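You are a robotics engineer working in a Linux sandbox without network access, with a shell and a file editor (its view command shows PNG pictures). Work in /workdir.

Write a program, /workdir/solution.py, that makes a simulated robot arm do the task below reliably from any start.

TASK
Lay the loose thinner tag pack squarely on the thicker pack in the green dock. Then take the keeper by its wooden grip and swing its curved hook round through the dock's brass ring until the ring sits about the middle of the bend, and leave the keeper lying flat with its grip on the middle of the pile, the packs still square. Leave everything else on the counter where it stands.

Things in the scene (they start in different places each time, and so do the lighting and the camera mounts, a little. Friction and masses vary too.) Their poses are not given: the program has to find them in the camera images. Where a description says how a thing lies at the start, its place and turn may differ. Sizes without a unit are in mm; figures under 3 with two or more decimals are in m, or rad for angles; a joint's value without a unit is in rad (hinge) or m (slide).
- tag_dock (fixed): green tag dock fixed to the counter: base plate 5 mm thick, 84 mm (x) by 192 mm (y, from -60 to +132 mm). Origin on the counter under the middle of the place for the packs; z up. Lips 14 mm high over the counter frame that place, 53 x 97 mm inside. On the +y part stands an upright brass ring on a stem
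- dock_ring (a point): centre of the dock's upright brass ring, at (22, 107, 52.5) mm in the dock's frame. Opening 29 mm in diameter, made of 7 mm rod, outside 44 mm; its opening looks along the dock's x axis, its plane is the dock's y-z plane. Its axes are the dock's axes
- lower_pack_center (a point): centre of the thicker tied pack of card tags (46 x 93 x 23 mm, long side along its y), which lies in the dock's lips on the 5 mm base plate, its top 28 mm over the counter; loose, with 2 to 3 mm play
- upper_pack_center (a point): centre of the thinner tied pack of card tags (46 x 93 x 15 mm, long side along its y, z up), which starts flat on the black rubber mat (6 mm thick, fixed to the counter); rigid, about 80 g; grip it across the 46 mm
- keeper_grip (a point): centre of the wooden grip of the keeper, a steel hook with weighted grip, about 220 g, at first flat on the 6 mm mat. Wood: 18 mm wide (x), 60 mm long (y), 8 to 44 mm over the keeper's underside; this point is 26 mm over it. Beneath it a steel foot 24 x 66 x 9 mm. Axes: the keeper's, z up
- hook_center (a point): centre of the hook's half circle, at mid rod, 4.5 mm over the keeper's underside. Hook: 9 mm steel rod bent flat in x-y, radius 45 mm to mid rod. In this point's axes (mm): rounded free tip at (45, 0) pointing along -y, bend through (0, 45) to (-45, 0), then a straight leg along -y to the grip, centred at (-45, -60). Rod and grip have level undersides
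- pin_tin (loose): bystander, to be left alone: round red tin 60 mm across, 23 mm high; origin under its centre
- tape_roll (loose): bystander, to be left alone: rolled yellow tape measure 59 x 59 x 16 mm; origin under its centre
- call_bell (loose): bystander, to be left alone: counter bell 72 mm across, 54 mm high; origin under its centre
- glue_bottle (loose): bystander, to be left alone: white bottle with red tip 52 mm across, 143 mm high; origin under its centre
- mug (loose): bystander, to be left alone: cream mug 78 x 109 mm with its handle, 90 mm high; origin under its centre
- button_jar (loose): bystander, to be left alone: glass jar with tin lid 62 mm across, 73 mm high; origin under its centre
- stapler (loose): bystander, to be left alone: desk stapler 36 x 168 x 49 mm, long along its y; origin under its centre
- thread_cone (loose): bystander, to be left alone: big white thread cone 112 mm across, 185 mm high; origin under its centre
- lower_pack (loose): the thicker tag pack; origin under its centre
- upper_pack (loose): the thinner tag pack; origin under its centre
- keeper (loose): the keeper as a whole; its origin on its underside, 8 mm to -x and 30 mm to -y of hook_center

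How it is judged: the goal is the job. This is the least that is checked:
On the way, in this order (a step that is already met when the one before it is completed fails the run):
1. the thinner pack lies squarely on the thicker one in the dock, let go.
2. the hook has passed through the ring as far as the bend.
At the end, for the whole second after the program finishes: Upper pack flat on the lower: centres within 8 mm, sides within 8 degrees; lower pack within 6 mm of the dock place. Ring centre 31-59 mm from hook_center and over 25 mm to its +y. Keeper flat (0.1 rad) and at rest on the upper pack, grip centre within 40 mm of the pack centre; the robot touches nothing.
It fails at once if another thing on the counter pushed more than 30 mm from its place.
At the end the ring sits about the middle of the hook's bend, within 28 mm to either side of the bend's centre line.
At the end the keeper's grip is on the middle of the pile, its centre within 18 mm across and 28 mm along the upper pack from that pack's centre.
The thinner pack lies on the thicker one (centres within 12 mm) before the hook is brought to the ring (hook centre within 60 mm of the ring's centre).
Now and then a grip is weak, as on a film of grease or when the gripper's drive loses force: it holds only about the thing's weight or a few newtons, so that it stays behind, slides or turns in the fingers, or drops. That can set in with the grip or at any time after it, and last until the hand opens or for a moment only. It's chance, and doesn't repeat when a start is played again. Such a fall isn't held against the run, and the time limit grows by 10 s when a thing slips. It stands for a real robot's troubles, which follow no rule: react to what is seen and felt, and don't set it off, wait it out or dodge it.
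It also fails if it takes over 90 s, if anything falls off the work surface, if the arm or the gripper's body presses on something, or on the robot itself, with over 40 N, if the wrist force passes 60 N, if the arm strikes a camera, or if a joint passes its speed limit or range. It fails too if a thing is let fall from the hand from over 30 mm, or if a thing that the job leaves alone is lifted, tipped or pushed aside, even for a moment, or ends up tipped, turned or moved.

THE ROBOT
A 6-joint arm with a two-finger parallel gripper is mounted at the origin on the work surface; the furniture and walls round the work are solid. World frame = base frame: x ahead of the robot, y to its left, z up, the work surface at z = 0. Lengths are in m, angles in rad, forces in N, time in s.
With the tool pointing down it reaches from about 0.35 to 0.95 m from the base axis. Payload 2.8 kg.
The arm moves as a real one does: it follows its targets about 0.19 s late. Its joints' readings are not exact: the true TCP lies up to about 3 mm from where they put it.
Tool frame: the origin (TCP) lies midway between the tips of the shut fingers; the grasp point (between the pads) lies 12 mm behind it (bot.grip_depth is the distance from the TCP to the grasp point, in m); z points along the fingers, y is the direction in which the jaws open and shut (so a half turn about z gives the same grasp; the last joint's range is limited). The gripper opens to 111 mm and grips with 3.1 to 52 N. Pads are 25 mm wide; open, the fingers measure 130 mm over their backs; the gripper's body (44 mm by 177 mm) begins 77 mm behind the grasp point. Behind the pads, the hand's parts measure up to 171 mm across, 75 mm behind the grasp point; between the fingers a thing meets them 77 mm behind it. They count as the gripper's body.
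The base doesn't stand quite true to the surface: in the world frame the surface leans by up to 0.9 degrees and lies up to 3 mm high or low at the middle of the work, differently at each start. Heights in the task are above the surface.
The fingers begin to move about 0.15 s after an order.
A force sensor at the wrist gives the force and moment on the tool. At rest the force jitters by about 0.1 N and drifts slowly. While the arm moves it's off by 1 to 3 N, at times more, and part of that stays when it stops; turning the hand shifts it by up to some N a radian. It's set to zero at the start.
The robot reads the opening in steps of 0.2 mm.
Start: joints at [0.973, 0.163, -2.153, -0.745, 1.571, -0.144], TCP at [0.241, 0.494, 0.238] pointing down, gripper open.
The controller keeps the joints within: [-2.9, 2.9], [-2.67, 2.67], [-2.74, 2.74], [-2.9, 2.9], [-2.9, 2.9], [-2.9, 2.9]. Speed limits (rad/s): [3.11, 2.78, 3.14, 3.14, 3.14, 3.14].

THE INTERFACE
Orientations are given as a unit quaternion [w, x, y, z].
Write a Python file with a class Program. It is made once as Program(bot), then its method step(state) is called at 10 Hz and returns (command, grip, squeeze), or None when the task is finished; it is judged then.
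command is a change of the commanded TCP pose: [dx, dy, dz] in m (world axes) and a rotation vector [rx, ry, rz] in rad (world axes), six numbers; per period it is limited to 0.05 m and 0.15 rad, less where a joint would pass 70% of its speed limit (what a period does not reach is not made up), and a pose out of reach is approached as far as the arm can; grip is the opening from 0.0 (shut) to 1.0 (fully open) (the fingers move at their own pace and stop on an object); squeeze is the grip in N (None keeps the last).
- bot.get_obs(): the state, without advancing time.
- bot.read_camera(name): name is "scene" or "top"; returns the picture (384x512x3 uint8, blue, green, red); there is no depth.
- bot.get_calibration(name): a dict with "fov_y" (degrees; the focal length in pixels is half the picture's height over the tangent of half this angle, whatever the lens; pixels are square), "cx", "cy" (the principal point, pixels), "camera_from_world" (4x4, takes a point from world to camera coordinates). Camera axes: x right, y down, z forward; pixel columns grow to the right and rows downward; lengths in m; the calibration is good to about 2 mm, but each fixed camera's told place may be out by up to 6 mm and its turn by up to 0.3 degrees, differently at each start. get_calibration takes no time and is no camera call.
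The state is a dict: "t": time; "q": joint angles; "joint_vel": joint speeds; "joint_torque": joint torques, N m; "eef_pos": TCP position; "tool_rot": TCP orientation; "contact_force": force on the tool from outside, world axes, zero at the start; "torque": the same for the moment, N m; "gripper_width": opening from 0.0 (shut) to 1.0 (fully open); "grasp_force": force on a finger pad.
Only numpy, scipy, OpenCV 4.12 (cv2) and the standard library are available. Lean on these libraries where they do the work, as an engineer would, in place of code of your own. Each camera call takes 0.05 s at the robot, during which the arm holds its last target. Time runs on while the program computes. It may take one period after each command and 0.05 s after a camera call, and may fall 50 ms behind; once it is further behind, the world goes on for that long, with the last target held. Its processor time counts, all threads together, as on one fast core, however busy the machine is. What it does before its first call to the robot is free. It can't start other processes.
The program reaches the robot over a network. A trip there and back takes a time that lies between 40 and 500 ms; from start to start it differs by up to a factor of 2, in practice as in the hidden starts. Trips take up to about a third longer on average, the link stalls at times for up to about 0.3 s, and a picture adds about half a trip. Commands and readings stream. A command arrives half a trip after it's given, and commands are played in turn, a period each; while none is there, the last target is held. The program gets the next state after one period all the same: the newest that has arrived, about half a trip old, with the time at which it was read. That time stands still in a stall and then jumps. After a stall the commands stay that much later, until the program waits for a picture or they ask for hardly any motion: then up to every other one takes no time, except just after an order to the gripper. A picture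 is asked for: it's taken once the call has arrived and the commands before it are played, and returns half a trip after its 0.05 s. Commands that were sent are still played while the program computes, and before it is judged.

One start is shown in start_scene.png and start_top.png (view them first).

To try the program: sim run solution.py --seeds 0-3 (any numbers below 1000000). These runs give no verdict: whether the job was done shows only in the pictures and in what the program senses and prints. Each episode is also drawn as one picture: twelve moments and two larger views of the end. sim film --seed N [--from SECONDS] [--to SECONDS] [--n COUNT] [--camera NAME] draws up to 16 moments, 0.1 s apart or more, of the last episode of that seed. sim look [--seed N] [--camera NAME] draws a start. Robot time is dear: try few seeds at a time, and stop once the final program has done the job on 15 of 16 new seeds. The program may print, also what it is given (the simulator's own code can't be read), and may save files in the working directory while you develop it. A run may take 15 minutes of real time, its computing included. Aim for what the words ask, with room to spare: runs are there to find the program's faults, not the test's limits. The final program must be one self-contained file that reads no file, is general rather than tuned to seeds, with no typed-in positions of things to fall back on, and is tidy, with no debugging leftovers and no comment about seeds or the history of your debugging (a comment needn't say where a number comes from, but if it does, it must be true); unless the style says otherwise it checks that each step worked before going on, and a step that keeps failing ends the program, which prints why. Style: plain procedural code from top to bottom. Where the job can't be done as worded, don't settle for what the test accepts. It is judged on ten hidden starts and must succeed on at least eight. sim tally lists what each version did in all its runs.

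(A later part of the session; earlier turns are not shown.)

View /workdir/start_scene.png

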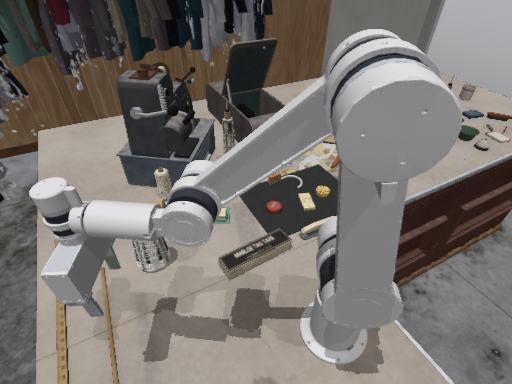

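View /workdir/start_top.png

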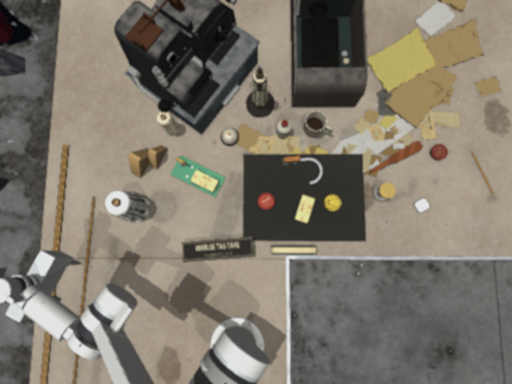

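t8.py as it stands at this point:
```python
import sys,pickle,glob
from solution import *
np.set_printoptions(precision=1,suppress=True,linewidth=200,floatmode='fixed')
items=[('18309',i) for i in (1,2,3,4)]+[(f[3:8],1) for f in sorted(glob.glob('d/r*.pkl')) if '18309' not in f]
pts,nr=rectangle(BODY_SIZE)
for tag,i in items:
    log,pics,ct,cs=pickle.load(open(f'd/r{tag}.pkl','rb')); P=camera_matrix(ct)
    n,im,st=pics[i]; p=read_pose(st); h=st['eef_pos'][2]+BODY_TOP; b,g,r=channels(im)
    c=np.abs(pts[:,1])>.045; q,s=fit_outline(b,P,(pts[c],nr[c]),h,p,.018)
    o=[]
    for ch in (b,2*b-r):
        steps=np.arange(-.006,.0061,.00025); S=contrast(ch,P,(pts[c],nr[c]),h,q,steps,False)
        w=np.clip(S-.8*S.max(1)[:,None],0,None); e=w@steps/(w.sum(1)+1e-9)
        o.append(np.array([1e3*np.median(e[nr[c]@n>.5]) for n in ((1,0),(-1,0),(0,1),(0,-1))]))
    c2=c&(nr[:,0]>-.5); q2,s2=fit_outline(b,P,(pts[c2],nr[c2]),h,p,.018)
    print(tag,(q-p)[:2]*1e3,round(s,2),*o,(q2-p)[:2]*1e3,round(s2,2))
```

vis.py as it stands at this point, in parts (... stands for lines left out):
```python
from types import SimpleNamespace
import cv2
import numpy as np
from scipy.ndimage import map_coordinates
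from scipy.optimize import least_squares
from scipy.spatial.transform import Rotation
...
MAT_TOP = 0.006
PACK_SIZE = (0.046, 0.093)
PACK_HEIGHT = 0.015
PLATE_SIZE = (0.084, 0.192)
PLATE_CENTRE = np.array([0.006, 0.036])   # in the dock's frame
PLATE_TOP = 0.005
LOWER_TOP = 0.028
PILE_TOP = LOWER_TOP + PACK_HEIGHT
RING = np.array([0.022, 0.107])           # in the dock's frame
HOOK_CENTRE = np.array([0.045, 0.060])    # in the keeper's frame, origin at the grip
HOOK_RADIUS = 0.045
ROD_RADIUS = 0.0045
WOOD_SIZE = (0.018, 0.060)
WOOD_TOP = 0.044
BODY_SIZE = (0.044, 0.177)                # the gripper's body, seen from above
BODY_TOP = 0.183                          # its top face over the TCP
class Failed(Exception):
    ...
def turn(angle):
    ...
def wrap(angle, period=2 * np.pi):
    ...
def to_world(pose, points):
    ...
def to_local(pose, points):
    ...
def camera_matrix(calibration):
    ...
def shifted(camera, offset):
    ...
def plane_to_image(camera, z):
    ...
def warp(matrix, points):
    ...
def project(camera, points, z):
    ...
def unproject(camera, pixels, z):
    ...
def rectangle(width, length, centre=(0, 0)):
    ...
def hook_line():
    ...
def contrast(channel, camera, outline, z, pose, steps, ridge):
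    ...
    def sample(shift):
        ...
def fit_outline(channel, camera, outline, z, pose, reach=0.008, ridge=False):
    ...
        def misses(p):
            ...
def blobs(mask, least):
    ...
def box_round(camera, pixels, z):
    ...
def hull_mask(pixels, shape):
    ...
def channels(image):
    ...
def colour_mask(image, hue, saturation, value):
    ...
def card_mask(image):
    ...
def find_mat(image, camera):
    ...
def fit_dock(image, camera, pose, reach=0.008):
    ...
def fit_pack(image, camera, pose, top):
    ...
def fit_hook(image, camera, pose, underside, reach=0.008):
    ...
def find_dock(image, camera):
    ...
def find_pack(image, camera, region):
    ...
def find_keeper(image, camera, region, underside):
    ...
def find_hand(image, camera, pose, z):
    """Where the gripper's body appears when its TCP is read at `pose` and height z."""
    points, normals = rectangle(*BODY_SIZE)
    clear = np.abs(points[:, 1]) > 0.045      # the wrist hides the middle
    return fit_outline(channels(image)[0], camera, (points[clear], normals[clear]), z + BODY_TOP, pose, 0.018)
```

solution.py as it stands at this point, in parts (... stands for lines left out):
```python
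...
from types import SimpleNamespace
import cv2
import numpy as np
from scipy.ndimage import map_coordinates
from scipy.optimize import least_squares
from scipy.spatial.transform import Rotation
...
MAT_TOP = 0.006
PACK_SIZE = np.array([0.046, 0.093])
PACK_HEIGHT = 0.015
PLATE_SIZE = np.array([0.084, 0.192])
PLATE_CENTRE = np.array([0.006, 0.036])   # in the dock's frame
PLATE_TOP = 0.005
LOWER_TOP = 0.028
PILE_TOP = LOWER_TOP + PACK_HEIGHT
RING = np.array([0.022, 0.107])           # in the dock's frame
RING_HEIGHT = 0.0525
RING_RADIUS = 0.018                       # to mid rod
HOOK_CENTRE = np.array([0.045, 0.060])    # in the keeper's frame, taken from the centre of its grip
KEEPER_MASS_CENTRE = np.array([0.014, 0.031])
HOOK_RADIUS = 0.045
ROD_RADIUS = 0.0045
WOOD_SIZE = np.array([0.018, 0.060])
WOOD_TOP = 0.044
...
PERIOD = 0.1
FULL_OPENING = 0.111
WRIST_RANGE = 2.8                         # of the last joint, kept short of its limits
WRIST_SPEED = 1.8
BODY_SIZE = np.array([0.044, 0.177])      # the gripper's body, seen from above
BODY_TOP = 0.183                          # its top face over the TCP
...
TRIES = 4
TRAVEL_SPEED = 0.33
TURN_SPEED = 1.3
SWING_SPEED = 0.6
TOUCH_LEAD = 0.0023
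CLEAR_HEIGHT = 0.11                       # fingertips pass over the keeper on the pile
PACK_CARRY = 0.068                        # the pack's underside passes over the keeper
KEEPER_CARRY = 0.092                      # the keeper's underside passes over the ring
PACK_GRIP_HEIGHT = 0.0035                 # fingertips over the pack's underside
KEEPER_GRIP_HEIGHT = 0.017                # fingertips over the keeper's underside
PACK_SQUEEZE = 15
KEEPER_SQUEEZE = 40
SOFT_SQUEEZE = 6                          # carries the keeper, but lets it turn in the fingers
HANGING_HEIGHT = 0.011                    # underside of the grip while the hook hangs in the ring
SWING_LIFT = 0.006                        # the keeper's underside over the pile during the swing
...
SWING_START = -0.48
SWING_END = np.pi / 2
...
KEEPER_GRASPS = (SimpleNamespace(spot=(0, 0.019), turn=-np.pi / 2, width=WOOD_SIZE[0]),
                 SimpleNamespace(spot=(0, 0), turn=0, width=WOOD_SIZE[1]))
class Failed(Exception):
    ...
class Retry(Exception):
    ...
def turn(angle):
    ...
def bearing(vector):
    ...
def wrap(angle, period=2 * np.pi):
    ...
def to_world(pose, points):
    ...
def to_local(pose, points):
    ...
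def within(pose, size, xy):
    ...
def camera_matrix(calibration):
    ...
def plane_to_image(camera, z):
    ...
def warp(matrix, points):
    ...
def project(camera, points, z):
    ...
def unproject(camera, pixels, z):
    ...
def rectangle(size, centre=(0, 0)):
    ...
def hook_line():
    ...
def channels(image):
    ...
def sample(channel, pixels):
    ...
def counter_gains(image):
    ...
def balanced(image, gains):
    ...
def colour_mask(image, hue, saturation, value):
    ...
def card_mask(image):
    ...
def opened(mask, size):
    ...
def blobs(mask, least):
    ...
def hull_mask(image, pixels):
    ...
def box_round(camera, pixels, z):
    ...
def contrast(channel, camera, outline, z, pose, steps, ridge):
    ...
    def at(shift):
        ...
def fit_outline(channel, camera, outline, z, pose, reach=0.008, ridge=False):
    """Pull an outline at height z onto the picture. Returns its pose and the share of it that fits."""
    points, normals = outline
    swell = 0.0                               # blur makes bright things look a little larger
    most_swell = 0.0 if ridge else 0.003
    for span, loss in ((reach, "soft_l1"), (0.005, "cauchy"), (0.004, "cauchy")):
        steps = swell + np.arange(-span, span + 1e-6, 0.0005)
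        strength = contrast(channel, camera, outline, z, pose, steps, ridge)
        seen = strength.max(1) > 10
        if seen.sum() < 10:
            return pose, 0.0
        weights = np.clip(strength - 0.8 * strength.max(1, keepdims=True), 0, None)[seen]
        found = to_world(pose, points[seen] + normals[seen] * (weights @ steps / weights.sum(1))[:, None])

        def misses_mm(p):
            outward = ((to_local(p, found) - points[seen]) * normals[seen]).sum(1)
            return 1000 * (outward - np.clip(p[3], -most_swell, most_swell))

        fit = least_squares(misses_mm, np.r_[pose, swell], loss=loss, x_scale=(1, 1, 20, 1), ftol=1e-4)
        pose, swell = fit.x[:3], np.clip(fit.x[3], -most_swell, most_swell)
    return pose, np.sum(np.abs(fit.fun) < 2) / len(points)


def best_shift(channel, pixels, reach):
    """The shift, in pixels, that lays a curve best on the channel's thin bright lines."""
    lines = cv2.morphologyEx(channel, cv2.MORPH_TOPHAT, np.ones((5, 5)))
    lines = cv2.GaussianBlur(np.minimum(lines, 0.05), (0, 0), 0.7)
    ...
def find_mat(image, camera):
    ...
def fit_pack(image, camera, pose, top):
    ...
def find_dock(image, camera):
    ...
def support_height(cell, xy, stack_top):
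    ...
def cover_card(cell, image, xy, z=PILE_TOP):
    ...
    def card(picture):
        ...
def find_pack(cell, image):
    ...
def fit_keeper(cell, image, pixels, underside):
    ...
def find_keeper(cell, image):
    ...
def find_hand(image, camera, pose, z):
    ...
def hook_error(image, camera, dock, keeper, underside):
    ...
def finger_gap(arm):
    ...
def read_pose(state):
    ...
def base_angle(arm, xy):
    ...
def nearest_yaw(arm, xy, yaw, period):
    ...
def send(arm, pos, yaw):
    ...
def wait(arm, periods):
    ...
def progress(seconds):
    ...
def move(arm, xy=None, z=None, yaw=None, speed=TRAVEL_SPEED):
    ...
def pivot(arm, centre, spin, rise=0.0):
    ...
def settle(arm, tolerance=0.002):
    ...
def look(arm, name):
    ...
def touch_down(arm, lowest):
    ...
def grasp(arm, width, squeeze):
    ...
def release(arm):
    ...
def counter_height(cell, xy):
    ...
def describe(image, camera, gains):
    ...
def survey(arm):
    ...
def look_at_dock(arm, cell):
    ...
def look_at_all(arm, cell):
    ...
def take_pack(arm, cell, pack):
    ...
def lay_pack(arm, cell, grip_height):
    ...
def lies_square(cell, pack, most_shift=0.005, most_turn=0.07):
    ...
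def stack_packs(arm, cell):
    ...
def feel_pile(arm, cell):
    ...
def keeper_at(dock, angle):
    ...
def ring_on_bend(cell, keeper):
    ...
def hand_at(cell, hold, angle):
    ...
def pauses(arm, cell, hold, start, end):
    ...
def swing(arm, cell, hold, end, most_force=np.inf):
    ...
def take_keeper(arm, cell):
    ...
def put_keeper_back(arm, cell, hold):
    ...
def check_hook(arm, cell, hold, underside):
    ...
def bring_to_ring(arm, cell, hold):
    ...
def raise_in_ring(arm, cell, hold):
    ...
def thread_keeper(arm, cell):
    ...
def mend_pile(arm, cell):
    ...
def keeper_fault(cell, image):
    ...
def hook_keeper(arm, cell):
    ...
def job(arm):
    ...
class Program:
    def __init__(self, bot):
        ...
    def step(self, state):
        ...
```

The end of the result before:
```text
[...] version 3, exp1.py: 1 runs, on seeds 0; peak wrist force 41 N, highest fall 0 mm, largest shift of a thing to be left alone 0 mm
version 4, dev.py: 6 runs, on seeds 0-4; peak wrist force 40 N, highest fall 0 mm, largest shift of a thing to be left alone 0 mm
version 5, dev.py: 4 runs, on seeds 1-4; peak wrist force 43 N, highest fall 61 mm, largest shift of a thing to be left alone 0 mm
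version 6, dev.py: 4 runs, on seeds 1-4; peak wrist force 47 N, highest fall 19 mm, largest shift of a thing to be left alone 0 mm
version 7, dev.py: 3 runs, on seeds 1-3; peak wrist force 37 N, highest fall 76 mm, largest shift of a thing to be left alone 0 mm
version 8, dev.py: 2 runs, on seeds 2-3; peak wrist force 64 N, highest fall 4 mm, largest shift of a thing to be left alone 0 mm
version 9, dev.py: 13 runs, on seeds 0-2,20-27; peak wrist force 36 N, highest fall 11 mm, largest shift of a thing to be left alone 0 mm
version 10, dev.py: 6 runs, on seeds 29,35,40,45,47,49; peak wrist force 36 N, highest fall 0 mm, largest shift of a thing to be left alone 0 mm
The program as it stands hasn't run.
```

```bash
cd /workdir && sed -n 306,560p solution.py; python3 t8.py
```

```text
def find_pack(cell, image):
    """Pose of the thinner pack. If no card lies anywhere else, it is looked for on the thicker one."""
    for pixels in blobs(opened(card_mask(image) & cell.area & ~cell.old_card, 3), 100):
        xy = unproject(cell.camera, pixels.mean(0), MAT_TOP + PACK_HEIGHT)
        if within(cell.lower, PACK_SIZE + 0.07, xy):
            break
        top = support_height(cell, xy, LOWER_TOP) + PACK_HEIGHT
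        pose, share = fit_pack(image, cell.camera, box_round(cell.camera, pixels, top)[0], top)
        if share < 0.7:
            pose, share = fit_pack(image, cell.camera, cover_card(cell, image, xy, top), top)
        if share > 0.55:
            return pose
    else:
        xy = cell.lower[:2]
    return cover_card(cell, image, xy)


def fit_keeper(cell, image, pixels, underside):
    """Pose of a keeper whose wood is the given patch, and the share of its hook that is seen."""
    blue, green, red = channels(image)
    line, rod = hook_line(), underside + ROD_RADIUS
    steel = blue + 2 * (blue - green)
    centre = unproject(cell.camera, pixels.mean(0), underside + WOOD_TOP - 0.008)
    guesses = [np.r_[centre, yaw] for yaw in np.radians(np.arange(0, 360, 4))]
    steps = np.array([-0.003, 0, 0.003])
    scores = [contrast(steel, cell.camera, line, rod, g, steps, True).max(1).clip(0, 40).sum() for g in guesses]
    hook, share = fit_outline(steel, cell.camera, line, rod, guesses[np.argmax(scores)], ridge=True)
    wood, _ = fit_outline(red - green, cell.camera, rectangle(WOOD_SIZE), underside + WOOD_TOP - 0.004,
                          np.r_[centre, hook[2]])
    span = to_world(hook, HOOK_CENTRE) - wood[:2]
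    yaw = bearing(span) - bearing(HOOK_CENTRE)
    return np.r_[wood[:2] + (span - turn(yaw) @ HOOK_CENTRE) / 2, yaw], share


def find_keeper(cell, image):
    """Pose of the keeper and the height of its underside."""
    patches = blobs(opened(colour_mask(image, (6, 17), (100, 255), (60, 255)), 2) & cell.area, 25)[:5]
    fits = [(*fit_keeper(cell, image, pixels, MAT_TOP), pixels) for pixels in patches]
    pose, share, pixels = max(fits, key=lambda fit: fit[1], default=(None, 0, None))
    if share < 0.5:
        raise Retry("the keeper is not seen lying flat")
    underside = support_height(cell, to_world(pose, KEEPER_MASS_CENTRE / 2), PILE_TOP)
    if underside != MAT_TOP:
        pose, _ = fit_keeper(cell, image, pixels, underside)
    return pose, underside


def find_hand(image, camera, pose, z):
    """Where the gripper's body appears when its TCP is read at `pose`, facing away from the base, at height z."""
    blue, _, red = channels(image)
    points, normals = rectangle(BODY_SIZE)
    # The wrist hides the middle, and the near edge blends with the side face below it.
    clear = (np.abs(points[:, 1]) > 0.04) & (normals[:, 0] > -0.5)
    return fit_outline(2 * blue - red, camera, (points[clear], normals[clear]), z + BODY_TOP, pose, 0.018)


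def hook_error(image, camera, dock, keeper, underside):
    """How far, in pixels of the side view, the held hook is from where it should be next to the ring."""
    blue, green, red = channels(image)
    tint = (blue - green) / (blue + green + red + 30)      # high for steel, low for brass, also in shadow
    rim = [project(camera, to_world(dock, RING + (0, RING_RADIUS * np.cos(a))), RING_HEIGHT + RING_RADIUS * np.sin(a))
           for a in np.linspace(0, 2 * np.pi, 30, endpoint=False)]
    camera_error = best_shift(-tint, np.array(rim), 6)
    bend = project(camera, to_world(keeper, hook_line()[0][:30]), underside + ROD_RADIUS)
    return best_shift(tint, bend + camera_error, 10)


# ------------------------------------------------------------------ motion
# The generators yield one command per period; arm.state is fresh after each.

def finger_gap(arm):
    return arm.state["gripper_width"] * FULL_OPENING


def read_pose(state):
    x_axis = Rotation.from_quat(state["tool_rot"], scalar_first=True).apply([1, 0, 0])
    return np.r_[state["eef_pos"][:2], bearing(x_axis)]


def base_angle(arm, xy):
    return bearing(xy) - np.arcsin(arm.side_offset / np.hypot(*xy))


def nearest_yaw(arm, xy, yaw, period):
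    """Of yaw and its repeats, the nearest one within the last joint's range at xy, or None."""
    options = [y for y in yaw + period * np.arange(-4, 5) if abs(y - base_angle(arm, xy)) < WRIST_RANGE]
    return min(options, key=lambda y: abs(y - arm.yaw), default=None)


def send(arm, pos, yaw):
    command = np.r_[pos - arm.pos, 0, 0, yaw - arm.yaw]
    arm.pos, arm.yaw = np.array(pos, float), yaw
    yield command
    if arm.holding and finger_gap(arm) < arm.holding - 0.005:
        arm.holding = None
        raise Retry("the thing slipped out of the fingers")


def wait(arm, periods):
    for _ in range(periods):
        yield from send(arm, arm.pos, arm.yaw)


def progress(seconds):
    """Fractions from 0 to 1, one per period, evenly paced but for a soft start and stop."""
    pace = np.convolve(np.ones(max(1, int(np.ceil(seconds / PERIOD)))), [1, 2, 2, 1])
    return np.cumsum(pace) / pace.sum()


def move(arm, xy=None, z=None, yaw=None, speed=TRAVEL_SPEED):
    start, start_yaw = arm.pos, arm.yaw
    way = np.r_[start[:2] if xy is None else xy, start[2] if z is None else z] - start
    spin = 0 if yaw is None else yaw - start_yaw
    last_joint = abs(spin) + abs(base_angle(arm, start[:2] + way[:2]) - base_angle(arm, start[:2]))
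    for f in progress(max(np.linalg.norm(way) / speed, abs(spin) / TURN_SPEED, last_joint / WRIST_SPEED)):
        yield from send(arm, start + f * way, start_yaw + f * spin)


def pivot(arm, centre, spin, rise=0.0):
    """Turn the hand about an upright axis through `centre`."""
    start, start_yaw = arm.pos, arm.yaw
    for f in progress(abs(spin) / SWING_SPEED):
        xy = centre + turn(f * spin) @ (start[:2] - centre)
        yield from send(arm, np.r_[xy, start[2] + f * rise], start_yaw + f * spin)


def settle(arm, tolerance=0.002):
    """Wait until the arm is read at rest on its target. In contact it stays off by its backlash."""
    for _ in range(25):
        if (np.linalg.norm(arm.state["eef_pos"] - arm.pos) < tolerance
                and abs(wrap(read_pose(arm.state)[2] - arm.yaw)) < 0.01
                and np.abs(arm.state["joint_vel"]).max() < 0.03):
            return
        yield from wait(arm, 1)
    if np.linalg.norm(arm.state["eef_pos"] - arm.pos) > 0.012:
        raise Failed("the arm does not reach its target")


def look(arm, name):
    yield from wait(arm, 4)
    return arm.bot.read_camera(name)


def touch_down(arm, lowest):
    """Lower until something pushes back. Returns the height of the touch, or None if none is felt.

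    The target leads the read height by TOUCH_LEAD at most, which bounds the force however late the
    readings are. A light push that lasts also counts: the held thing is giving way in the fingers.
    """
    yield from settle(arm, 0.003)
    forces, heights = [arm.state["contact_force"][2]], [arm.state["eef_pos"][2]]
    while heights[-1] > lowest:
        z = np.clip(heights[-1] - TOUCH_LEAD, arm.pos[2] - 0.0007, arm.pos[2])
        yield from send(arm, np.r_[arm.pos[:2], z], arm.yaw)
        forces.append(arm.state["contact_force"][2])
        heights.append(arm.state["eef_pos"][2])
        push = np.array(forces) - np.median(forces[:-1])
        pushed_way = heights[np.flatnonzero(push < 1.1)[-1]] - heights[-1]
        stuck = len(heights) > 30 and heights[-30] - heights[-1] < 0.0005
        if push[-1] > 4 or (pushed_way > 0.002 and push[-3:].min() > 1.1) or stuck:
            yield from send(arm, np.r_[arm.pos[:2], heights[-1]], arm.yaw)
            return heights[-1]
    return None


def grasp(arm, width, squeeze):
    arm.opening, arm.squeeze = 0.0, squeeze
    for _ in range(25):
        gap, time = finger_gap(arm), arm.state["t"]
        yield from wait(arm, 1)
        if arm.state["t"] > time and abs(finger_gap(arm) - gap) < 0.0005 and gap < width + 0.004:
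            break
    if abs(finger_gap(arm) - width) > 0.004:
        raise Retry(f"the fingers closed to {1000 * finger_gap(arm):.0f} mm instead of {1000 * width:.0f} mm")
    arm.holding = width


def release(arm):
    """Open the fingers a little and rise clear."""
    arm.holding, arm.opening = None, min(finger_gap(arm) + 0.02, FULL_OPENING)
    for _ in range(25):
        yield from wait(arm, 1)
        if finger_gap(arm) > arm.opening - 0.008:
            break
    else:
        raise Failed("the fingers do not open")
    yield from move(arm, z=max(arm.pos[2], CLEAR_HEIGHT))


# ----------------------------------------------------------------- the job

def counter_height(cell, xy):
    """Height of the slightly leaning counter at xy, estimated from the touches so far."""
    touches = np.reshape(list(cell.touches.values()), (-1, 3))
    spread = np.array([0.003, 0.008, 0.008])       # expected size of the offset and of the two slopes
    rows = np.c_[np.ones(len(touches)), touches[:, :2] - cell.middle] * spread
    plane = np.linalg.solve(rows.T @ rows + 0.0007 ** 2 * np.eye(3), rows.T @ touches[:, 2]) * spread
    return plane @ np.r_[1, xy - cell.middle]


def describe(image, camera, gains):
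    """What stays put during the job."""
    mat, mat_size = find_mat(image, camera)
    dock, lower = find_dock(image, camera)
    mat_pixels = project(camera, to_world(mat, rectangle(mat_size)[0]), MAT_TOP)
    near_dock = project(camera, to_world(dock, rectangle(PLATE_SIZE + 0.2, PLATE_CENTRE)[0]), 0)
    old_card = cv2.dilate(np.uint8(card_mask(image) & ~hull_mask(image, mat_pixels)), np.ones((3, 3))) > 0
    return SimpleNamespace(camera=camera, gains=gains, first_image=image, image=image, old_card=old_card,
                           area=hull_mask(image, np.r_[mat_pixels, near_dock]), mat=mat, mat_size=mat_size,
                           dock=dock, lower=lower, middle=mat[:2] + (dock[:2] - mat[:2]) / 3,
                           touches={}, hooked=False)


def survey(arm):
    """Picture the counter, then correct the camera's told place by looking at the robot's own hand."""
    camera = camera_matrix(arm.bot.get_calibration("top"))
    image = arm.bot.read_camera("top")
    gains = counter_gains(image)
    image = balanced(image, gains)
    cell = describe(image, camera, gains)
    for attempt in range(TRIES):
        spot = cell.middle + (0, -0.03 * attempt)
        yield from move(arm, spot, yaw=base_angle(arm, spot))
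        yield from move(arm, z=CLEAR_HEIGHT)
        yield from wait(arm, 3)
        picture = yield from look(arm, "top")
        state = arm.bot.get_obs()
        hand, share = find_hand(picture, camera, read_pose(state), state["eef_pos"][2])
        if share > 0.7:
            offset = hand[:2] - state["eef_pos"][:2]
            return describe(image, np.c_[camera[:, :3], camera[:, 3] + camera[:, :2] @ offset], gains)
    raise Failed("the hand is not recognised in the top camera")


def look_at_dock(arm, cell):
    yield from move(arm, cell.mat[:2], yaw=np.clip(arm.yaw, -2, 2))
    return balanced((yield from look(arm, "top")), cell.gains)


def look_at_all(arm, cell):
    """Let go, withdraw to where the arm hides nothing, and picture the counter afresh."""
    yield from release(arm)
    yield from move(arm, z=arm.home[2])
    yield from move(arm, arm.home[:2], yaw=arm.home_yaw)
    cell.image = balanced((yield from look(arm, "top")), cell.gains)


def take_pack(arm, cell, pack):
    """Grasp the thinner pack and return the fingertips' height over its underside."""
    xy = pack[:2]
    support = support_height(cell, xy, LOWER_TOP)
    floor = counter_height(cell, xy) + support
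    on_mat = within(cell.mat, cell.mat_size - 0.03, xy)
    felt_here = on_mat and "mat" in cell.touches and np.linalg.norm(cell.touches["mat"][:2] - xy) < 0.06
    arm.opening = PACK_SIZE[0] + 0.02
18309 [ 5.8 -3.4] 0.61 [ 2.4 -0.1  2.6  0.5] [ 2.2 -0.4  2.6  0.5] [ 5.3 -3.1] 0.76
18309 [ 5.7 -3.3] 0.5 [ 2.6 -0.1  2.6  0.4] [ 2.5 -0.3  2.6  0.3] [ 6.3 -1.3] 0.74
18309 [ 6.8 -4.4] 0.65 [1.6 0.9 2.9 2.9] [1.4 0.7 2.9 3.0] [ 5.4 -3.7] 0.95
18309 [ 7.1 -4.1] 0.5 [1.4 1.2 2.4 0.5] [1.3 1.0 2.3 0.5] [ 6.7 -1.5] 0.74
03160 [-2.6  7.1] 1.0 [1.2 1.1 1.0 1.1] [1.0 1.0 0.8 0.8] [-2.5  7.1] 1.0
06226 [-3.4  8.5] 1.0 [1.0 1.0 0.2 0.5] [1.0 1.1 0.5 0.6] [1.4 9.8] 0.74
19946 [6.0 5.5] 1.0 [1.6 1.8 1.8 1.7] [1.7 1.8 1.9 1.7] [5.0 6.6] 0.88
21086 [6.1 5.3] 1.0 [1.4 1.4 1.2 1.3] [1.4 1.3 1.2 1.1] [5.1 7.1] 0.74
21362 [-5.9 -4.2] 1.0 [1.4 1.3 1.1 1.2] [1.5 1.3 1.1 1.2] [-5.8 -4.3] 1.0
36286 [ 2.8 -0.2] 1.0 [1.0 1.0 0.9 0.8] [1.0 1.0 1.1 0.7] [ 3.0 -0.3] 1.0
45570 [5.4 1.1] 1.0 [1.4 1.4 1.8 1.8] [1.5 1.3 1.8 1.7] [4.1 2.3] 0.9
57354 [-3.9  2.6] 1.0 [1.3 1.4 1.0 0.9] [1.6 1.4 1.1 0.9] [-3.6  2.4] 1.0
58943 [-4.6  4.4] 1.0 [1.4 1.3 0.8 1.0] [1.5 1.4 1.1 1.0] [-4.3  4.3] 1.0
65653 [6.4 1.8] 1.0 [1.4 1.4 2.1 2.0] [1.1 1.3 2.0 1.9] [5.0 2.5] 1.0
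69283 [ 2.5 -3.0] 1.0 [1.8 1.7 1.9 2.0] [1.8 1.8 1.9 2.0] [ 1.4 -2.4] 1.0
73174 [0.6 0.8] 1.0 [1.2 1.1 1.3 1.4] [1.2 1.0 1.4 1.4] [0.4 0.8] 1.0
78453 [ 2.2 -2.7] 1.0 [1.2 1.1 1.1 1.1] [1.0 0.9 1.1 1.0] [ 2.2 -2.7] 1.0
80148 [ 5.0 -0.0] 1.0 [1.4 1.4 1.3 1.3] [1.3 1.4 1.2 1.2] [ 5.1 -0.1] 1.0
86060 [-3.3 -0.3] 1.0 [1.1 1.0 0.7 0.7] [0.9 0.9 0.8 0.6] [-2.9 -0.4] 1.0
95431 [-0.5  2.6] 1.0 [1.3 1.3 0.7 1.0] [1.1 1.2 0.8 0.8] [-0.1  2.4] 1.0
99155 [-0.2 -1.5] 1.0 [1.7 1.7 1.9 1.7] [1.7 1.7 2.0 1.7] [-0.2 -1.5] 1.0
99817 [ 0.9 -4.2] 0.95 [1.1 1.0 1.6 1.7] [1.2 0.7 1.6 1.6] [-0.6 -2.8] 0.79
```

```bash
cd /workdir && cat > t9.py <<'E'
import sys,pickle,glob
from solution import *
np.set_printoptions(precision=1,suppress=True,linewidth=200,floatmode='fixed')
items=[('18309',i) for i in (1,2,3,4)]+[(f[3:8],1) for f in sorted(glob.glob('d/r*.pkl')) if '18309' not in f]
pts,nr=rectangle(BODY_SIZE); T=[]
for tag,i in items:
    log,pics,ct,cs=pickle.load(open(f'd/r{tag}.pkl','rb')); P=camera_matrix(ct)
    n,im,st=pics[i]; p=read_pose(st); h=st['eef_pos'][2]+BODY_TOP; b,g,r=channels(im)
    c=np.abs(pts[:,1])>.045; out=[]
    for ch in (b,2*b-r,3*b-2*r):
        q,s=fit_outline(ch,P,(pts[c],nr[c]),h,p,.018)
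        c2=c&(nr[:,0]>-.5); q2,s2=fit_outline(ch,P,(pts[c2],nr[c2]),h,q,.005)
        out+=[(q-p)*[1e3,1e3,57],round(s,2),(q2-p)[:2]*1e3,round(s2,2),'|']
    print(tag,*out)
    if len(T)<6:
        q,s=fit_outline(b,P,(pts[c],nr[c]),h,p,.018)
        u=project(P,p[:2],h).round().astype(int)-40
        z=cv2.resize(im[u[1]:u[1]+80,u[0]:u[0]+80],None,fx=7,fy=7,interpolation=cv2.INTER_CUBIC)
        for x in (project(P,to_world(q,pts[c]),h)-u+.5)*7-.5: cv2.circle(z,x.round().astype(int),1,(0,0,255))
        T.append(z)
cv2.imwrite('m1.png',np.vstack([np.hstack(T[:3]),np.hstack(T[3:])]))
E
python3 t9.py
```

View /workdir/m1.png

```text
18309 [ 5.8 -3.4  0.1] 0.61 [ 7.0 -2.9] 1.0 | [ 5.4 -3.3 -0.1] 0.6 [ 6.8 -2.8] 1.0 | [ 5.3 -3.2 -0.2] 0.53 [ 6.7 -2.8] 1.0 |
18309 [ 5.7 -3.3  0.2] 0.5 [ 7.2 -2.9] 1.0 | [ 7.5 -3.0  0.3] 1.0 [ 6.2 -1.2] 0.74 | [ 5.5 -3.3  0.2] 0.5 [ 7.1 -2.8] 1.0 |
18309 [ 6.8 -4.4  1.3] 0.65 [ 5.4 -3.7] 0.95 | [ 5.6 -3.9  0.3] 0.65 [ 5.2 -3.7] 0.95 | [ 7.6 -3.3  0.3] 0.82 [ 5.1 -3.7] 0.95 |
18309 [ 7.1 -4.1 -0.8] 0.5 [ 7.5 -3.2] 1.0 | [ 7.1 -4.2 -1.0] 0.5 [ 7.4 -3.2] 1.0 | [ 6.8 -1.5  0.2] 0.52 [ 7.4 -3.2] 1.0 |
03160 [-2.6  7.1  0.1] 1.0 [-2.5  7.1] 1.0 | [-2.6  7.2  0.1] 1.0 [-2.6  7.2] 1.0 | [-2.6  7.2  0.2] 1.0 [-2.5  7.2] 1.0 |
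06226 [-3.4  8.5  0.4] 1.0 [-2.9  8.2] 1.0 | [-3.4  8.6  0.4] 1.0 [-3.0  8.4] 1.0 | [-3.4  8.7  0.4] 1.0 [-3.1  8.5] 1.0 |
19946 [6.0 5.5 0.3] 1.0 [5.0 6.6] 0.88 | [6.0 5.5 0.3] 1.0 [5.0 6.6] 0.93 | [6.1 5.5 0.3] 1.0 [5.0 6.5] 0.95 |
21086 [6.1 5.3 0.3] 1.0 [6.2 5.2] 1.0 | [6.1 5.4 0.3] 1.0 [6.2 5.3] 1.0 | [6.2 5.5 0.3] 1.0 [6.2 5.4] 1.0 |
21362 [-5.9 -4.2  0.2] 1.0 [-5.8 -4.3] 1.0 | [-5.9 -4.3  0.2] 1.0 [-5.7 -4.4] 1.0 | [-5.8 -4.3  0.2] 0.98 [-5.6 -4.4] 0.98 |
36286 [ 2.8 -0.2  0.1] 1.0 [ 3.0 -0.3] 1.0 | [ 2.9 -0.1  0.1] 1.0 [ 2.9 -0.2] 1.0 | [ 2.9 -0.1  0.1] 1.0 [ 2.9 -0.1] 1.0 |
45570 [5.4 1.1 0.1] 1.0 [5.0 1.3] 1.0 | [5.5 1.0 0.1] 1.0 [4.2 2.3] 0.86 | [5.5 1.0 0.0] 1.0 [4.3 2.4] 0.81 |
57354 [-3.9  2.6 -0.2] 1.0 [-3.6  2.4] 1.0 | [-3.9  2.5 -0.0] 1.0 [-3.4  2.4] 1.0 | [-3.8  2.5  0.1] 1.0 [-3.1  2.3] 1.0 |
58943 [-4.6  4.4  0.1] 1.0 [-4.3  4.3] 1.0 | [-4.5  4.5  0.1] 1.0 [-4.2  4.4] 1.0 | [-4.5  4.6  0.1] 1.0 [-4.2  4.5] 1.0 |
65653 [6.4 1.8 0.0] 1.0 [5.8 2.0] 1.0 | [6.3 1.8 0.1] 1.0 [5.6 2.1] 1.0 | [6.3 1.8 0.1] 1.0 [5.5 2.1] 1.0 |
69283 [ 2.5 -3.0  0.3] 1.0 [ 1.4 -2.4] 1.0 | [ 2.5 -3.0  0.3] 1.0 [ 1.4 -2.4] 1.0 | [ 2.5 -3.0  0.3] 1.0 [ 1.5 -2.3] 1.0 |
73174 [0.6 0.8 0.3] 1.0 [0.4 0.8] 1.0 | [0.7 0.8 0.3] 1.0 [-0.7  2.6] 0.74 | [0.7 0.8 0.3] 1.0 [-0.7  2.6] 0.74 |
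78453 [ 2.2 -2.7  0.0] 1.0 [ 2.2 -2.7] 1.0 | [ 2.2 -2.6  0.1] 1.0 [ 2.1 -2.6] 1.0 | [ 2.2 -2.6  0.0] 1.0 [ 2.0 -2.5] 1.0 |
80148 [ 5.0 -0.0  0.4] 1.0 [ 5.1 -0.1] 1.0 | [ 5.0 -0.0  0.5] 1.0 [ 5.0 -0.0] 1.0 | [5.0 0.0 0.5] 1.0 [ 5.0 -0.0] 1.0 |
86060 [-3.3 -0.3  0.5] 1.0 [-2.9 -0.4] 1.0 | [-3.4 -0.2  0.4] 1.0 [-3.2 -0.3] 1.0 | [-3.3 -0.2  0.4] 1.0 [-3.2 -0.2] 1.0 |
95431 [-0.5  2.6  0.5] 1.0 [-0.1  2.4] 1.0 | [-0.4  2.7  0.5] 1.0 [-0.2  2.5] 1.0 | [-0.4  2.7  0.5] 1.0 [-0.2  2.6] 1.0 |
99155 [-0.2 -1.5  0.1] 1.0 [-0.2 -1.5] 1.0 | [-0.2 -1.4  0.1] 1.0 [-1.2 -0.6] 0.93 | [-0.2 -1.4  0.1] 1.0 [-1.2 -0.6] 0.95 |
99817 [ 0.9 -4.2  0.5] 0.95 [-0.6 -2.8] 0.79 | [ 1.2 -4.4  0.4] 1.0 [ 0.5 -4.1] 1.0 | [ 1.5 -4.5  0.2] 1.0 [ 0.8 -4.2] 0.98 |
```

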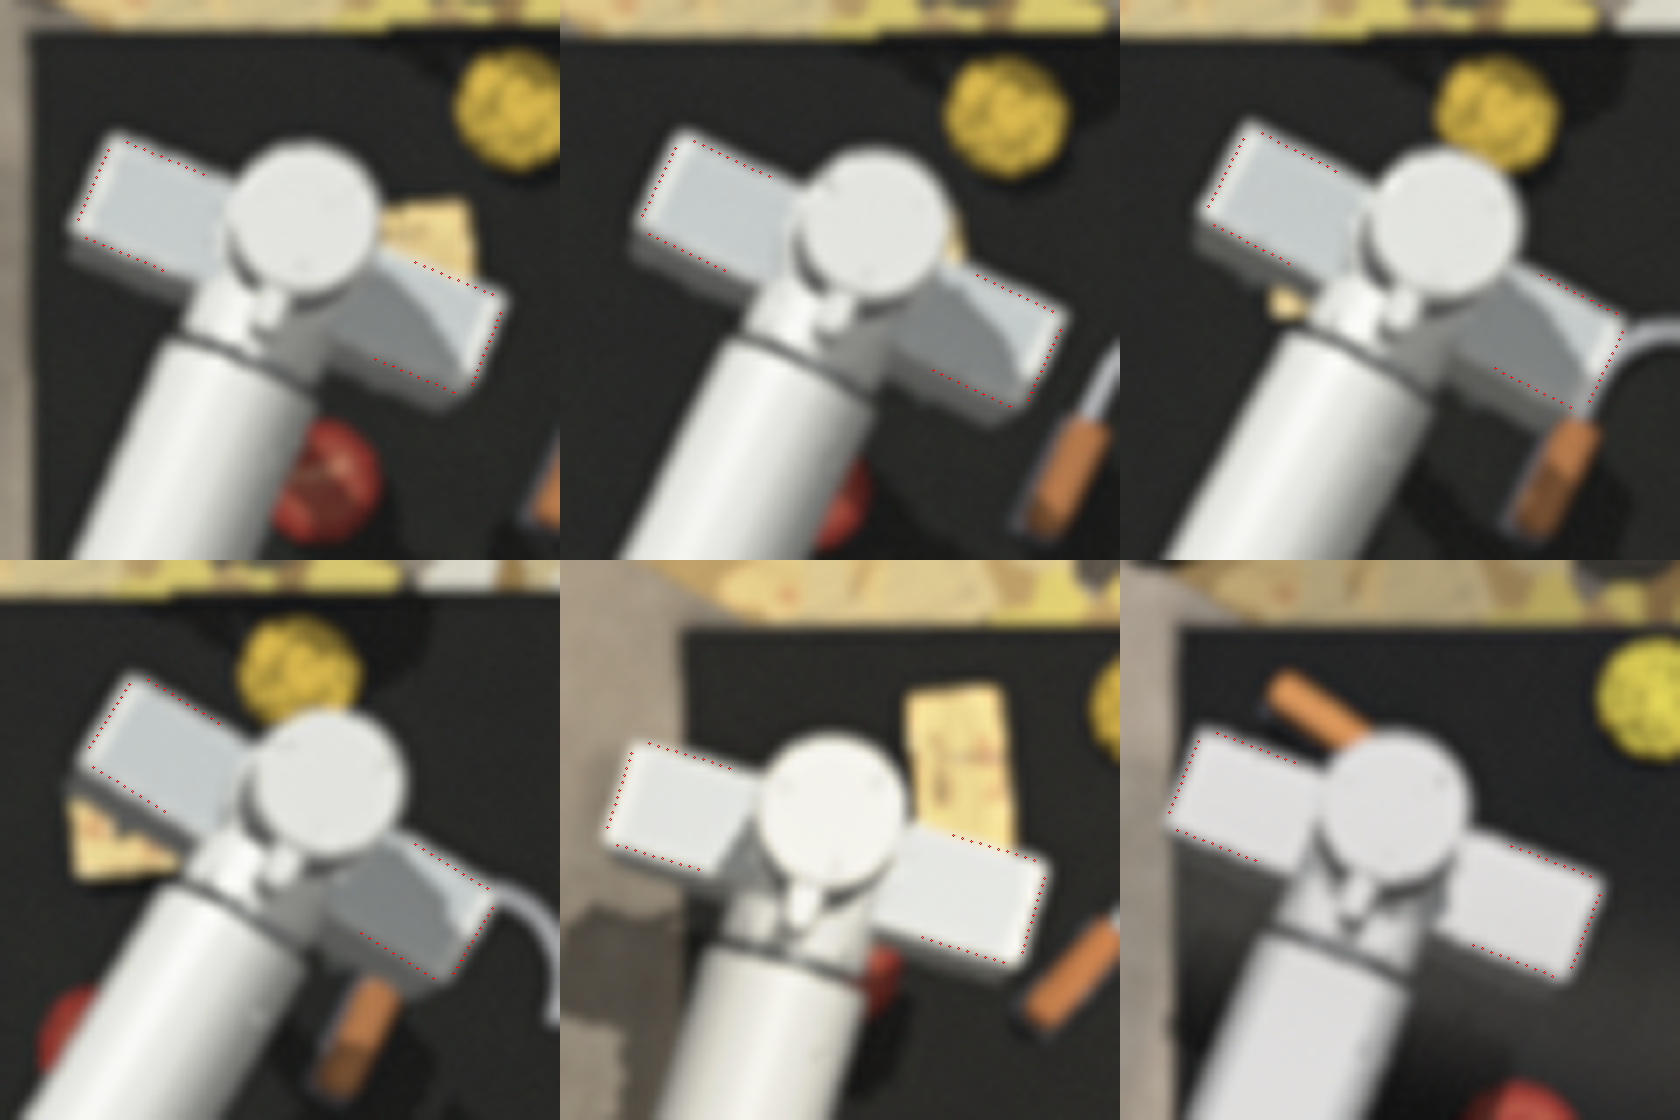

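```bash
cd /workdir && cp solution.py old_solution.py && python3 - <<'E'
s=open('solution.py').read()
a=s.index("        def misses_mm(p):"); b=s.index("    return pose, np.sum(np.abs(fit.fun) < 2)")
s=s[:a]+'''        def misses_mm(p):
            return 1000 * (((to_local(pose + p[:3], found) - points[seen]) * normals[seen]).sum(1) - p[3])

        limits = np.array([np.inf, np.inf, np.inf, most_swell])
        fit = least_squares(misses_mm, np.r_[0, 0, 0, swell], bounds=(-limits, limits), loss=loss,
                            x_scale=(0.001, 0.001, 0.02, 0.001), ftol=1e-4)
        pose, swell = pose + fit.x[:3], fit.x[3]
'''+s[b:]
s=s.replace("most_swell = 0.0 if ridge else 0.003","most_swell = 0.0001 if ridge else 0.003")
open('solution.py','w').write(s)
E
time python3 t9.py; cat t6.py
```

```text
18309 [ 7.4 -3.0  0.2] 1.0 [ 7.0 -2.9] 1.0 | [ 7.3 -3.0  0.2] 1.0 [ 6.8 -2.8] 1.0 | [ 7.3 -3.0  0.1] 1.0 [ 6.7 -2.8] 1.0 |
18309 [ 7.4 -3.0  0.3] 1.0 [ 7.2 -2.9] 1.0 | [ 7.5 -3.0  0.3] 1.0 [ 7.1 -2.9] 1.0 | [ 7.5 -3.1  0.3] 1.0 [ 7.1 -2.8] 1.0 |
18309 [ 7.4 -3.5  0.3] 0.85 [ 5.4 -3.7] 0.95 | [ 7.5 -3.4  0.3] 0.84 [ 5.2 -3.7] 0.95 | [ 7.6 -3.3  0.3] 0.82 [ 5.1 -3.7] 0.95 |
18309 [ 7.7 -3.3  0.3] 1.0 [ 7.5 -3.2] 1.0 | [ 7.7 -3.4  0.3] 1.0 [ 7.4 -3.2] 1.0 | [ 7.8 -3.4  0.3] 1.0 [ 7.4 -3.2] 1.0 |
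03160 [-2.6  7.1  0.1] 1.0 [-2.5  7.1] 1.0 | [-2.6  7.2  0.1] 1.0 [-2.6  7.2] 1.0 | [-2.6  7.2  0.2] 1.0 [-2.5  7.2] 1.0 |
06226 [-3.4  8.5  0.4] 1.0 [-2.9  8.2] 1.0 | [-3.4  8.6  0.4] 1.0 [-3.0  8.4] 1.0 | [-3.4  8.7  0.4] 1.0 [-3.1  8.5] 1.0 |
19946 [6.0 5.5 0.3] 1.0 [5.9 5.5] 1.0 | [6.0 5.5 0.3] 1.0 [5.9 5.6] 1.0 | [6.1 5.5 0.3] 1.0 [5.9 5.6] 1.0 |
21086 [6.1 5.3 0.3] 1.0 [6.2 5.2] 1.0 | [6.1 5.4 0.3] 1.0 [6.2 5.3] 1.0 | [6.2 5.5 0.3] 1.0 [6.2 5.4] 1.0 |
21362 [-5.9 -4.2  0.2] 1.0 [-5.8 -4.3] 1.0 | [-5.9 -4.3  0.2] 1.0 [-5.7 -4.4] 1.0 | [-5.8 -4.3  0.2] 0.98 [-5.6 -4.4] 0.98 |
36286 [ 2.8 -0.2  0.1] 1.0 [ 3.0 -0.3] 1.0 | [ 2.9 -0.1  0.1] 1.0 [ 2.9 -0.2] 1.0 | [ 2.9 -0.1  0.1] 1.0 [ 2.9 -0.1] 1.0 |
45570 [5.4 1.1 0.1] 1.0 [5.0 1.3] 1.0 | [5.5 1.0 0.1] 1.0 [5.1 1.2] 1.0 | [5.5 1.0 0.0] 1.0 [5.1 1.2] 1.0 |
57354 [-3.9  2.6 -0.2] 1.0 [-3.6  2.4] 1.0 | [-3.9  2.5 -0.0] 1.0 [-3.4  2.4] 1.0 | [-3.8  2.5  0.1] 1.0 [-3.1  2.3] 1.0 |
58943 [-4.6  4.4  0.1] 1.0 [-4.3  4.3] 1.0 | [-4.5  4.5  0.1] 1.0 [-4.2  4.4] 1.0 | [-4.5  4.6  0.1] 1.0 [-4.2  4.5] 1.0 |
65653 [6.4 1.8 0.0] 1.0 [5.8 2.0] 1.0 | [6.3 1.8 0.1] 1.0 [5.6 2.1] 1.0 | [6.3 1.8 0.1] 1.0 [5.5 2.1] 1.0 |
69283 [ 2.5 -3.0  0.3] 1.0 [ 2.3 -2.9] 1.0 | [ 2.5 -3.0  0.3] 1.0 [ 2.3 -2.9] 1.0 | [ 2.5 -3.0  0.3] 1.0 [ 2.4 -3.0] 1.0 |
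73174 [0.6 0.8 0.3] 1.0 [0.4 0.8] 1.0 | [0.7 0.8 0.3] 1.0 [0.4 0.9] 1.0 | [0.7 0.8 0.3] 1.0 [0.4 1.0] 1.0 |
78453 [ 2.2 -2.7  0.0] 1.0 [ 2.2 -2.7] 1.0 | [ 2.2 -2.6  0.1] 1.0 [ 2.1 -2.6] 1.0 | [ 2.2 -2.6  0.0] 1.0 [ 2.0 -2.5] 1.0 |
80148 [ 5.0 -0.0  0.4] 1.0 [ 5.1 -0.1] 1.0 | [ 5.0 -0.0  0.5] 1.0 [ 5.0 -0.0] 1.0 | [5.0 0.0 0.5] 1.0 [ 5.0 -0.0] 1.0 |
86060 [-3.3 -0.3  0.5] 1.0 [-2.9 -0.4] 1.0 | [-3.4 -0.2  0.4] 1.0 [-3.2 -0.3] 1.0 | [-3.3 -0.2  0.4] 1.0 [-3.2 -0.2] 1.0 |
95431 [-0.5  2.6  0.5] 1.0 [-0.1  2.4] 1.0 | [-0.4  2.7  0.5] 1.0 [-0.2  2.5] 1.0 | [-0.4  2.7  0.5] 1.0 [-0.2  2.6] 1.0 |
99155 [-0.2 -1.5  0.1] 1.0 [-0.2 -1.5] 1.0 | [-0.2 -1.4  0.1] 1.0 [-0.3 -1.4] 1.0 | [-0.2 -1.4  0.1] 1.0 [-0.3 -1.3] 1.0 |
99817 [ 0.9 -4.2  0.5] 0.95 [ 0.4 -4.0] 0.98 | [ 1.2 -4.4  0.4] 1.0 [ 0.5 -4.1] 1.0 | [ 1.5 -4.5  0.2] 1.0 [ 0.8 -4.2] 0.98 |
import pickle,glob,time
from solution import *
np.set_printoptions(precision=3,suppress=True,linewidth=200)
ps=[pickle.load(open(f,'rb')) for f in sorted(glob.glob('d/p*.pkl'),key=lambda f:int(f[3:].split('_')[0]))]
fs=sorted(glob.glob('pics/look_*.png'),key=lambda f:int(f[10:-4]))[12:]
items=[(d['top'][0],d['ct']) for d in ps]+[(cv2.imread(f),ps[6]['ct']) for f in fs]
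T=[]
for i,(raw,c) in enumerate(items):
    P=camera_matrix(c); t=time.process_time(); g=counter_gains(raw); im=balanced(raw,g)
    z=cv2.resize(im[140:260,130:390],None,fx=1.5,fy=1.5,interpolation=cv2.INTER_CUBIC)
    try:
        cell=describe(im,P,g); pk=find_pack(cell,im); k,u=find_keeper(cell,im); t=time.process_time()-t
        hsv=cv2.cvtColor(im,cv2.COLOR_BGR2HSV); col=lambda p,h:hsv[tuple(project(P,p,h).round().astype(int)[::-1])]
        print(i,round(t,2),g,cell.mat_size,to_local(cell.dock,cell.lower[:2])*1e3,round(fit_pack(im,P,pk,.021)[1],2),round(fit_pack(im,P,cell.lower,.028)[1],2),u,round(np.degrees(cell.dock[2])),'pack',col(to_world(pk,(.012,.025)),.02),'wood',col(k[:2],.05))
        for o,p,h in((rectangle(PLATE_SIZE,PLATE_CENTRE),cell.dock,.005),(rectangle(PACK_SIZE),pk,.021),(hook_line(),k,.0105),(rectangle(cell.mat_size),cell.mat,.006)):
            for q in (project(P,to_world(p,o[0]),h)-[130,140]+.5)*1.5-.5: cv2.circle(z,q.round().astype(int),0,(255,0,0))
    except Exception as e: print(i,repr(e))
    T.append(z)
cv2.imwrite('m1.png',np.vstack([np.hstack(T[i:i+5]) for i in range(2,42,5)]))
for tag,off in (('45570',(.005,.0014)),('03160',(-.003,.0076))):
    log,pics,ct,cs=pickle.load(open(f'd/r{tag}.pkl','rb')); P=camera_matrix(ct); P[:,3]+=P[:,:2]@off
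    g=counter_gains(pics[0][1]); cell=describe(balanced(pics[0][1],g),P,g)
    t=time.process_time(); lies_square(cell,cover_card(cell,balanced(pics[2][1],g),cell.lower[:2])); print(time.process_time()-t)
    try: check_keeper(cell,balanced(pics[5][1],g))
    except Retry as e: print(e)
    yaw=cell.dock[2]+np.pi/2; k=np.r_[to_world(cell.dock,RING)-turn(yaw)@(HOOK_CENTRE+(.045,-.022)),yaw]
    print(hook_error(pics[4][1],camera_matrix(cs),cell.dock,k,.049))

real	0m1.167s
user	0m1.669s
sys	0m0.088s
```

```bash
cd /workdir && python3 - <<'E'
s=open('solution.py').read()
s=s.replace('''    # The wrist hides the middle, and the near edge blends with the side face below it.
    clear = (np.abs(points[:, 1]) > 0.04) & (normals[:, 0] > -0.5)
''','''    clear = np.abs(points[:, 1]) > 0.045       # the wrist hides the middle
''')
open('solution.py','w').write(s)
E
cat > t10.py <<'E'
import pickle,glob,time,numpy as np,cv2
import solution as N, old_solution as O
np.set_printoptions(precision=1,suppress=True,linewidth=200,floatmode='fixed')
ps=[pickle.load(open(f,'rb')) for f in sorted(glob.glob('d/p*.pkl'),key=lambda f:int(f[3:].split('_')[0]))]
fs=sorted(glob.glob('pics/look_*.png'),key=lambda f:int(f[10:-4]))[12:]
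items=[(d['top'][0],d['ct']) for d in ps]+[(cv2.imread(f),ps[6]['ct']) for f in fs]
for i,(raw,c) in enumerate(items):
    R=[]
    for S in (O,N):
        P=S.camera_matrix(c); t=time.process_time(); g=S.counter_gains(raw); im=S.balanced(raw,g)
        try:
            cell=S.describe(im,P,g); pk=S.find_pack(cell,im); k,u=S.find_keeper(cell,im)
            R.append((np.array([cell.dock,cell.lower,pk,k]),time.process_time()-t))
        except Exception as e: print(i,S.__name__,repr(e))
    if len(R)==2: print(i,*((R[1][0]-R[0][0])*[1e3,1e3,57]),round(R[0][1],2),round(R[1][1],2))
E
python3 t10.py
```

```text
0 [-0.0 -0.0 -0.0] [ 0.0 -0.0  0.0] [-0.0 -0.0 -0.0] [ 0.0 -0.0  0.1] 0.07 0.06
1 [-0.0  0.0 -0.0] [-0.4 -0.6  0.3] [0.2 0.4 0.0] [-0.1  0.0  0.1] 0.1 0.09
2 [-0.0  0.0 -0.0] [ 0.0 -0.0 -0.0] [ 0.0 -0.1  0.1] [-0.0  0.0  0.1] 0.09 0.08
3 [0.0 0.0 0.0] [0.1 0.1 0.0] [-0.0 -0.0  0.0] [0.1 1.0 0.8] 0.08 0.06
4 [ 0.0  0.0 -0.0] [-0.0 -0.0 -0.0] [-0.0  0.0  0.0] [ 0.0 -0.0  0.0] 0.09 0.09
5 [-0.0 -0.0  0.0] [-0.0 -0.0 -0.0] [ 0.1 -0.9 -0.0] [-0.0  0.0  0.1] 0.11 0.1
6 [ 0.0  0.0 -0.0] [-0.0  0.0 -0.0] [-0.0  0.0  0.0] [-0.0 -0.1  0.1] 0.08 0.08
7 [-0.0  0.0 -0.0] [ 0.0 -0.0  0.0] [-0.1  0.1 -0.0] [-0.0  0.0 -0.1] 0.09 0.09
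8 [-0.0  0.0 -0.0] [-0.0  0.0  0.0] [-0.6 -0.6 -0.0] [-0.0  0.0 -0.0] 0.07 0.06
9 [ 0.0 -0.0 -0.0] [ 0.0 -0.0 -0.0] [-0.0 -0.0  0.0] [ 0.0 -0.0  0.1] 0.09 0.09
10 [0.0 0.0 0.0] [ 0.0 -0.0  0.0] [-0.2  0.0  0.2] [-0.0  0.0  0.1] 0.07 0.06
11 [0.0 0.0 0.0] [-0.0  0.0  0.0] [-0.5  0.1 -0.1] [-0.0 -0.0  0.1] 0.11 0.1
12 [ 0.0 -0.0  0.0] [ 0.1 -0.0 -0.1] [0.0 0.0 0.0] [ 0.0  0.0 -0.0] 0.1 0.09
13 [-0.0  0.0  0.0] [0.0 0.0 0.0] [-0.0  0.0 -0.0] [-0.0 -0.0  0.1] 0.07 0.06
14 [ 0.0  1.1 -0.2] [-0.0 -0.0  0.0] [ 0.2  0.5 -0.0] [-0.0 -0.0  0.0] 0.08 0.06
15 [-0.0 -0.0  0.0] [-0.0 -0.0 -0.0] [ 0.0  0.0 -0.0] [-0.0 -0.0  0.1] 0.08 0.08
16 [-0.0  0.0 -0.0] [-0.0  0.0  0.0] [ 0.1 -0.1  0.0] [ 0.0  0.0 -0.1] 0.09 0.09
17 [0.0 0.0 0.0] [-0.1 -0.6  0.3] [0.0 0.0 0.0] [-0.0 -0.0  0.1] 0.07 0.06
18 [-0.0 -0.0 -0.0] [-0.0 -0.0 -0.0] [-0.0 -0.2  0.1] [-0.0 -0.0  0.0] 0.07 0.06
19 [-0.0  0.0 -0.0] [-0.0  0.0 -0.0] [ 0.0  0.0 -0.0] [-0.0 -0.0  0.1] 0.09 0.09
20 [-0.0 -0.0 -0.0] [ 0.0 -0.0 -0.0] [ 0.0  0.0 -0.0] [ 0.0  0.0 -0.0] 0.11 0.09
21 [-0.0  0.0 -0.0] [ 0.1 -0.5 -0.1] [-0.2  0.0  0.3] [ 0.0  0.0 -0.0] 0.07 0.06
22 [-0.0  0.0 -0.0] [-0.0  0.0  0.0] [-0.0 -0.0 -0.0] [-0.0 -0.0  0.0] 0.09 0.09
23 [-0.0  0.0 -0.0] [-0.3 -0.1 -1.0] [-0.0  0.0  0.0] [-0.0 -0.0  0.1] 0.1 0.09
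24 [0.0 0.0 0.0] [-0.0  0.0  0.0] [ 0.0 -0.0  0.0] [-0.0  0.0 -0.1] 0.09 0.09
25 [-0.0  0.0 -0.0] [ 0.0 -0.0 -0.0] [-0.0  0.0  0.0] [-0.0  0.1 -0.1] 0.07 0.07
26 [-0.0  0.0  0.0] [ 0.3 -0.6  0.2] [ 0.2 -0.0 -0.1] [ 0.1 -1.0 -0.5] 0.1 0.09
27 [-0.0  0.0  0.0] [ 0.0 -0.0 -0.0] [ 0.1 -0.2 -0.0] [ 0.0 -0.0 -0.1] 0.07 0.07
28 [ 0.0 -0.0 -0.0] [-0.0  0.0 -0.0] [ 0.0  0.0 -0.0] [ 0.0 -0.0 -0.1] 0.09 0.08
29 [-0.0  0.0 -0.0] [-0.0  0.0  0.0] [ 0.2 -0.5  0.0] [0.5 1.3 1.0] 0.1 0.09
30 [-0.0  0.0 -0.0] [-0.3  1.2 -1.3] [-0.0 -0.0 -0.0] [-0.0 -0.0  0.0] 0.1 0.09
31 [ 0.0 -0.0 -0.0] [ 0.2 -0.8  0.1] [-0.0 -0.0 -0.0] [-0.0  0.1 -0.1] 0.13 0.12
32 [0.0 0.0 0.0] [0.0 0.0 0.0] [-0.0  0.0  0.0] [ 0.0  0.0 -0.1] 0.1 0.09
33 [-0.0  0.0 -0.0] [0.1 0.7 0.2] [-0.0  0.0  0.0] [ 0.0  0.0 -0.1] 0.09 0.08
34 [-0.0  0.0 -0.0] [-0.0  0.0  0.0] [0.5 0.1 0.0] [-0.0  0.0 -0.1] 0.09 0.09
35 [-0.0  0.0 -0.0] [ 0.3 -0.8  0.1] [ 0.1 -0.0  0.1] [ 0.0 -0.0 -0.1] 0.09 0.09
36 [-0.0  0.0 -0.0] [ 0.0 -0.1  0.1] [-0.1  0.0 -0.0] [0.9 0.5 0.3] 0.08 0.06
37 [ 0.0 -0.0  0.0] [ 0.1 -0.2 -0.0] [-0.0  0.1 -0.0] [-0.0  0.0 -0.1] 0.07 0.06
38 [ 0.0 -0.0  0.0] [ 0.3 -0.3 -0.1] [ 0.0  0.1 -0.2] [0.2 0.6 0.3] 0.07 0.06
39 [0.0 0.0 0.0] [-0.5 -0.3 -0.5] [-0.0  0.0  0.0] [ 0.0 -0.0  0.0] 0.08 0.07
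40 [-0.7  1.1  0.4] [ 0.1 -0.7  0.2] [0.4 0.2 0.1] [-0.0 -0.0  0.1] 0.08 0.07
41 [-0.0  0.0 -0.0] [-0.0 -0.0  0.0] [ 0.2 -0.9 -0.0] [-0.0  0.0  0.0] 0.08 0.08
```

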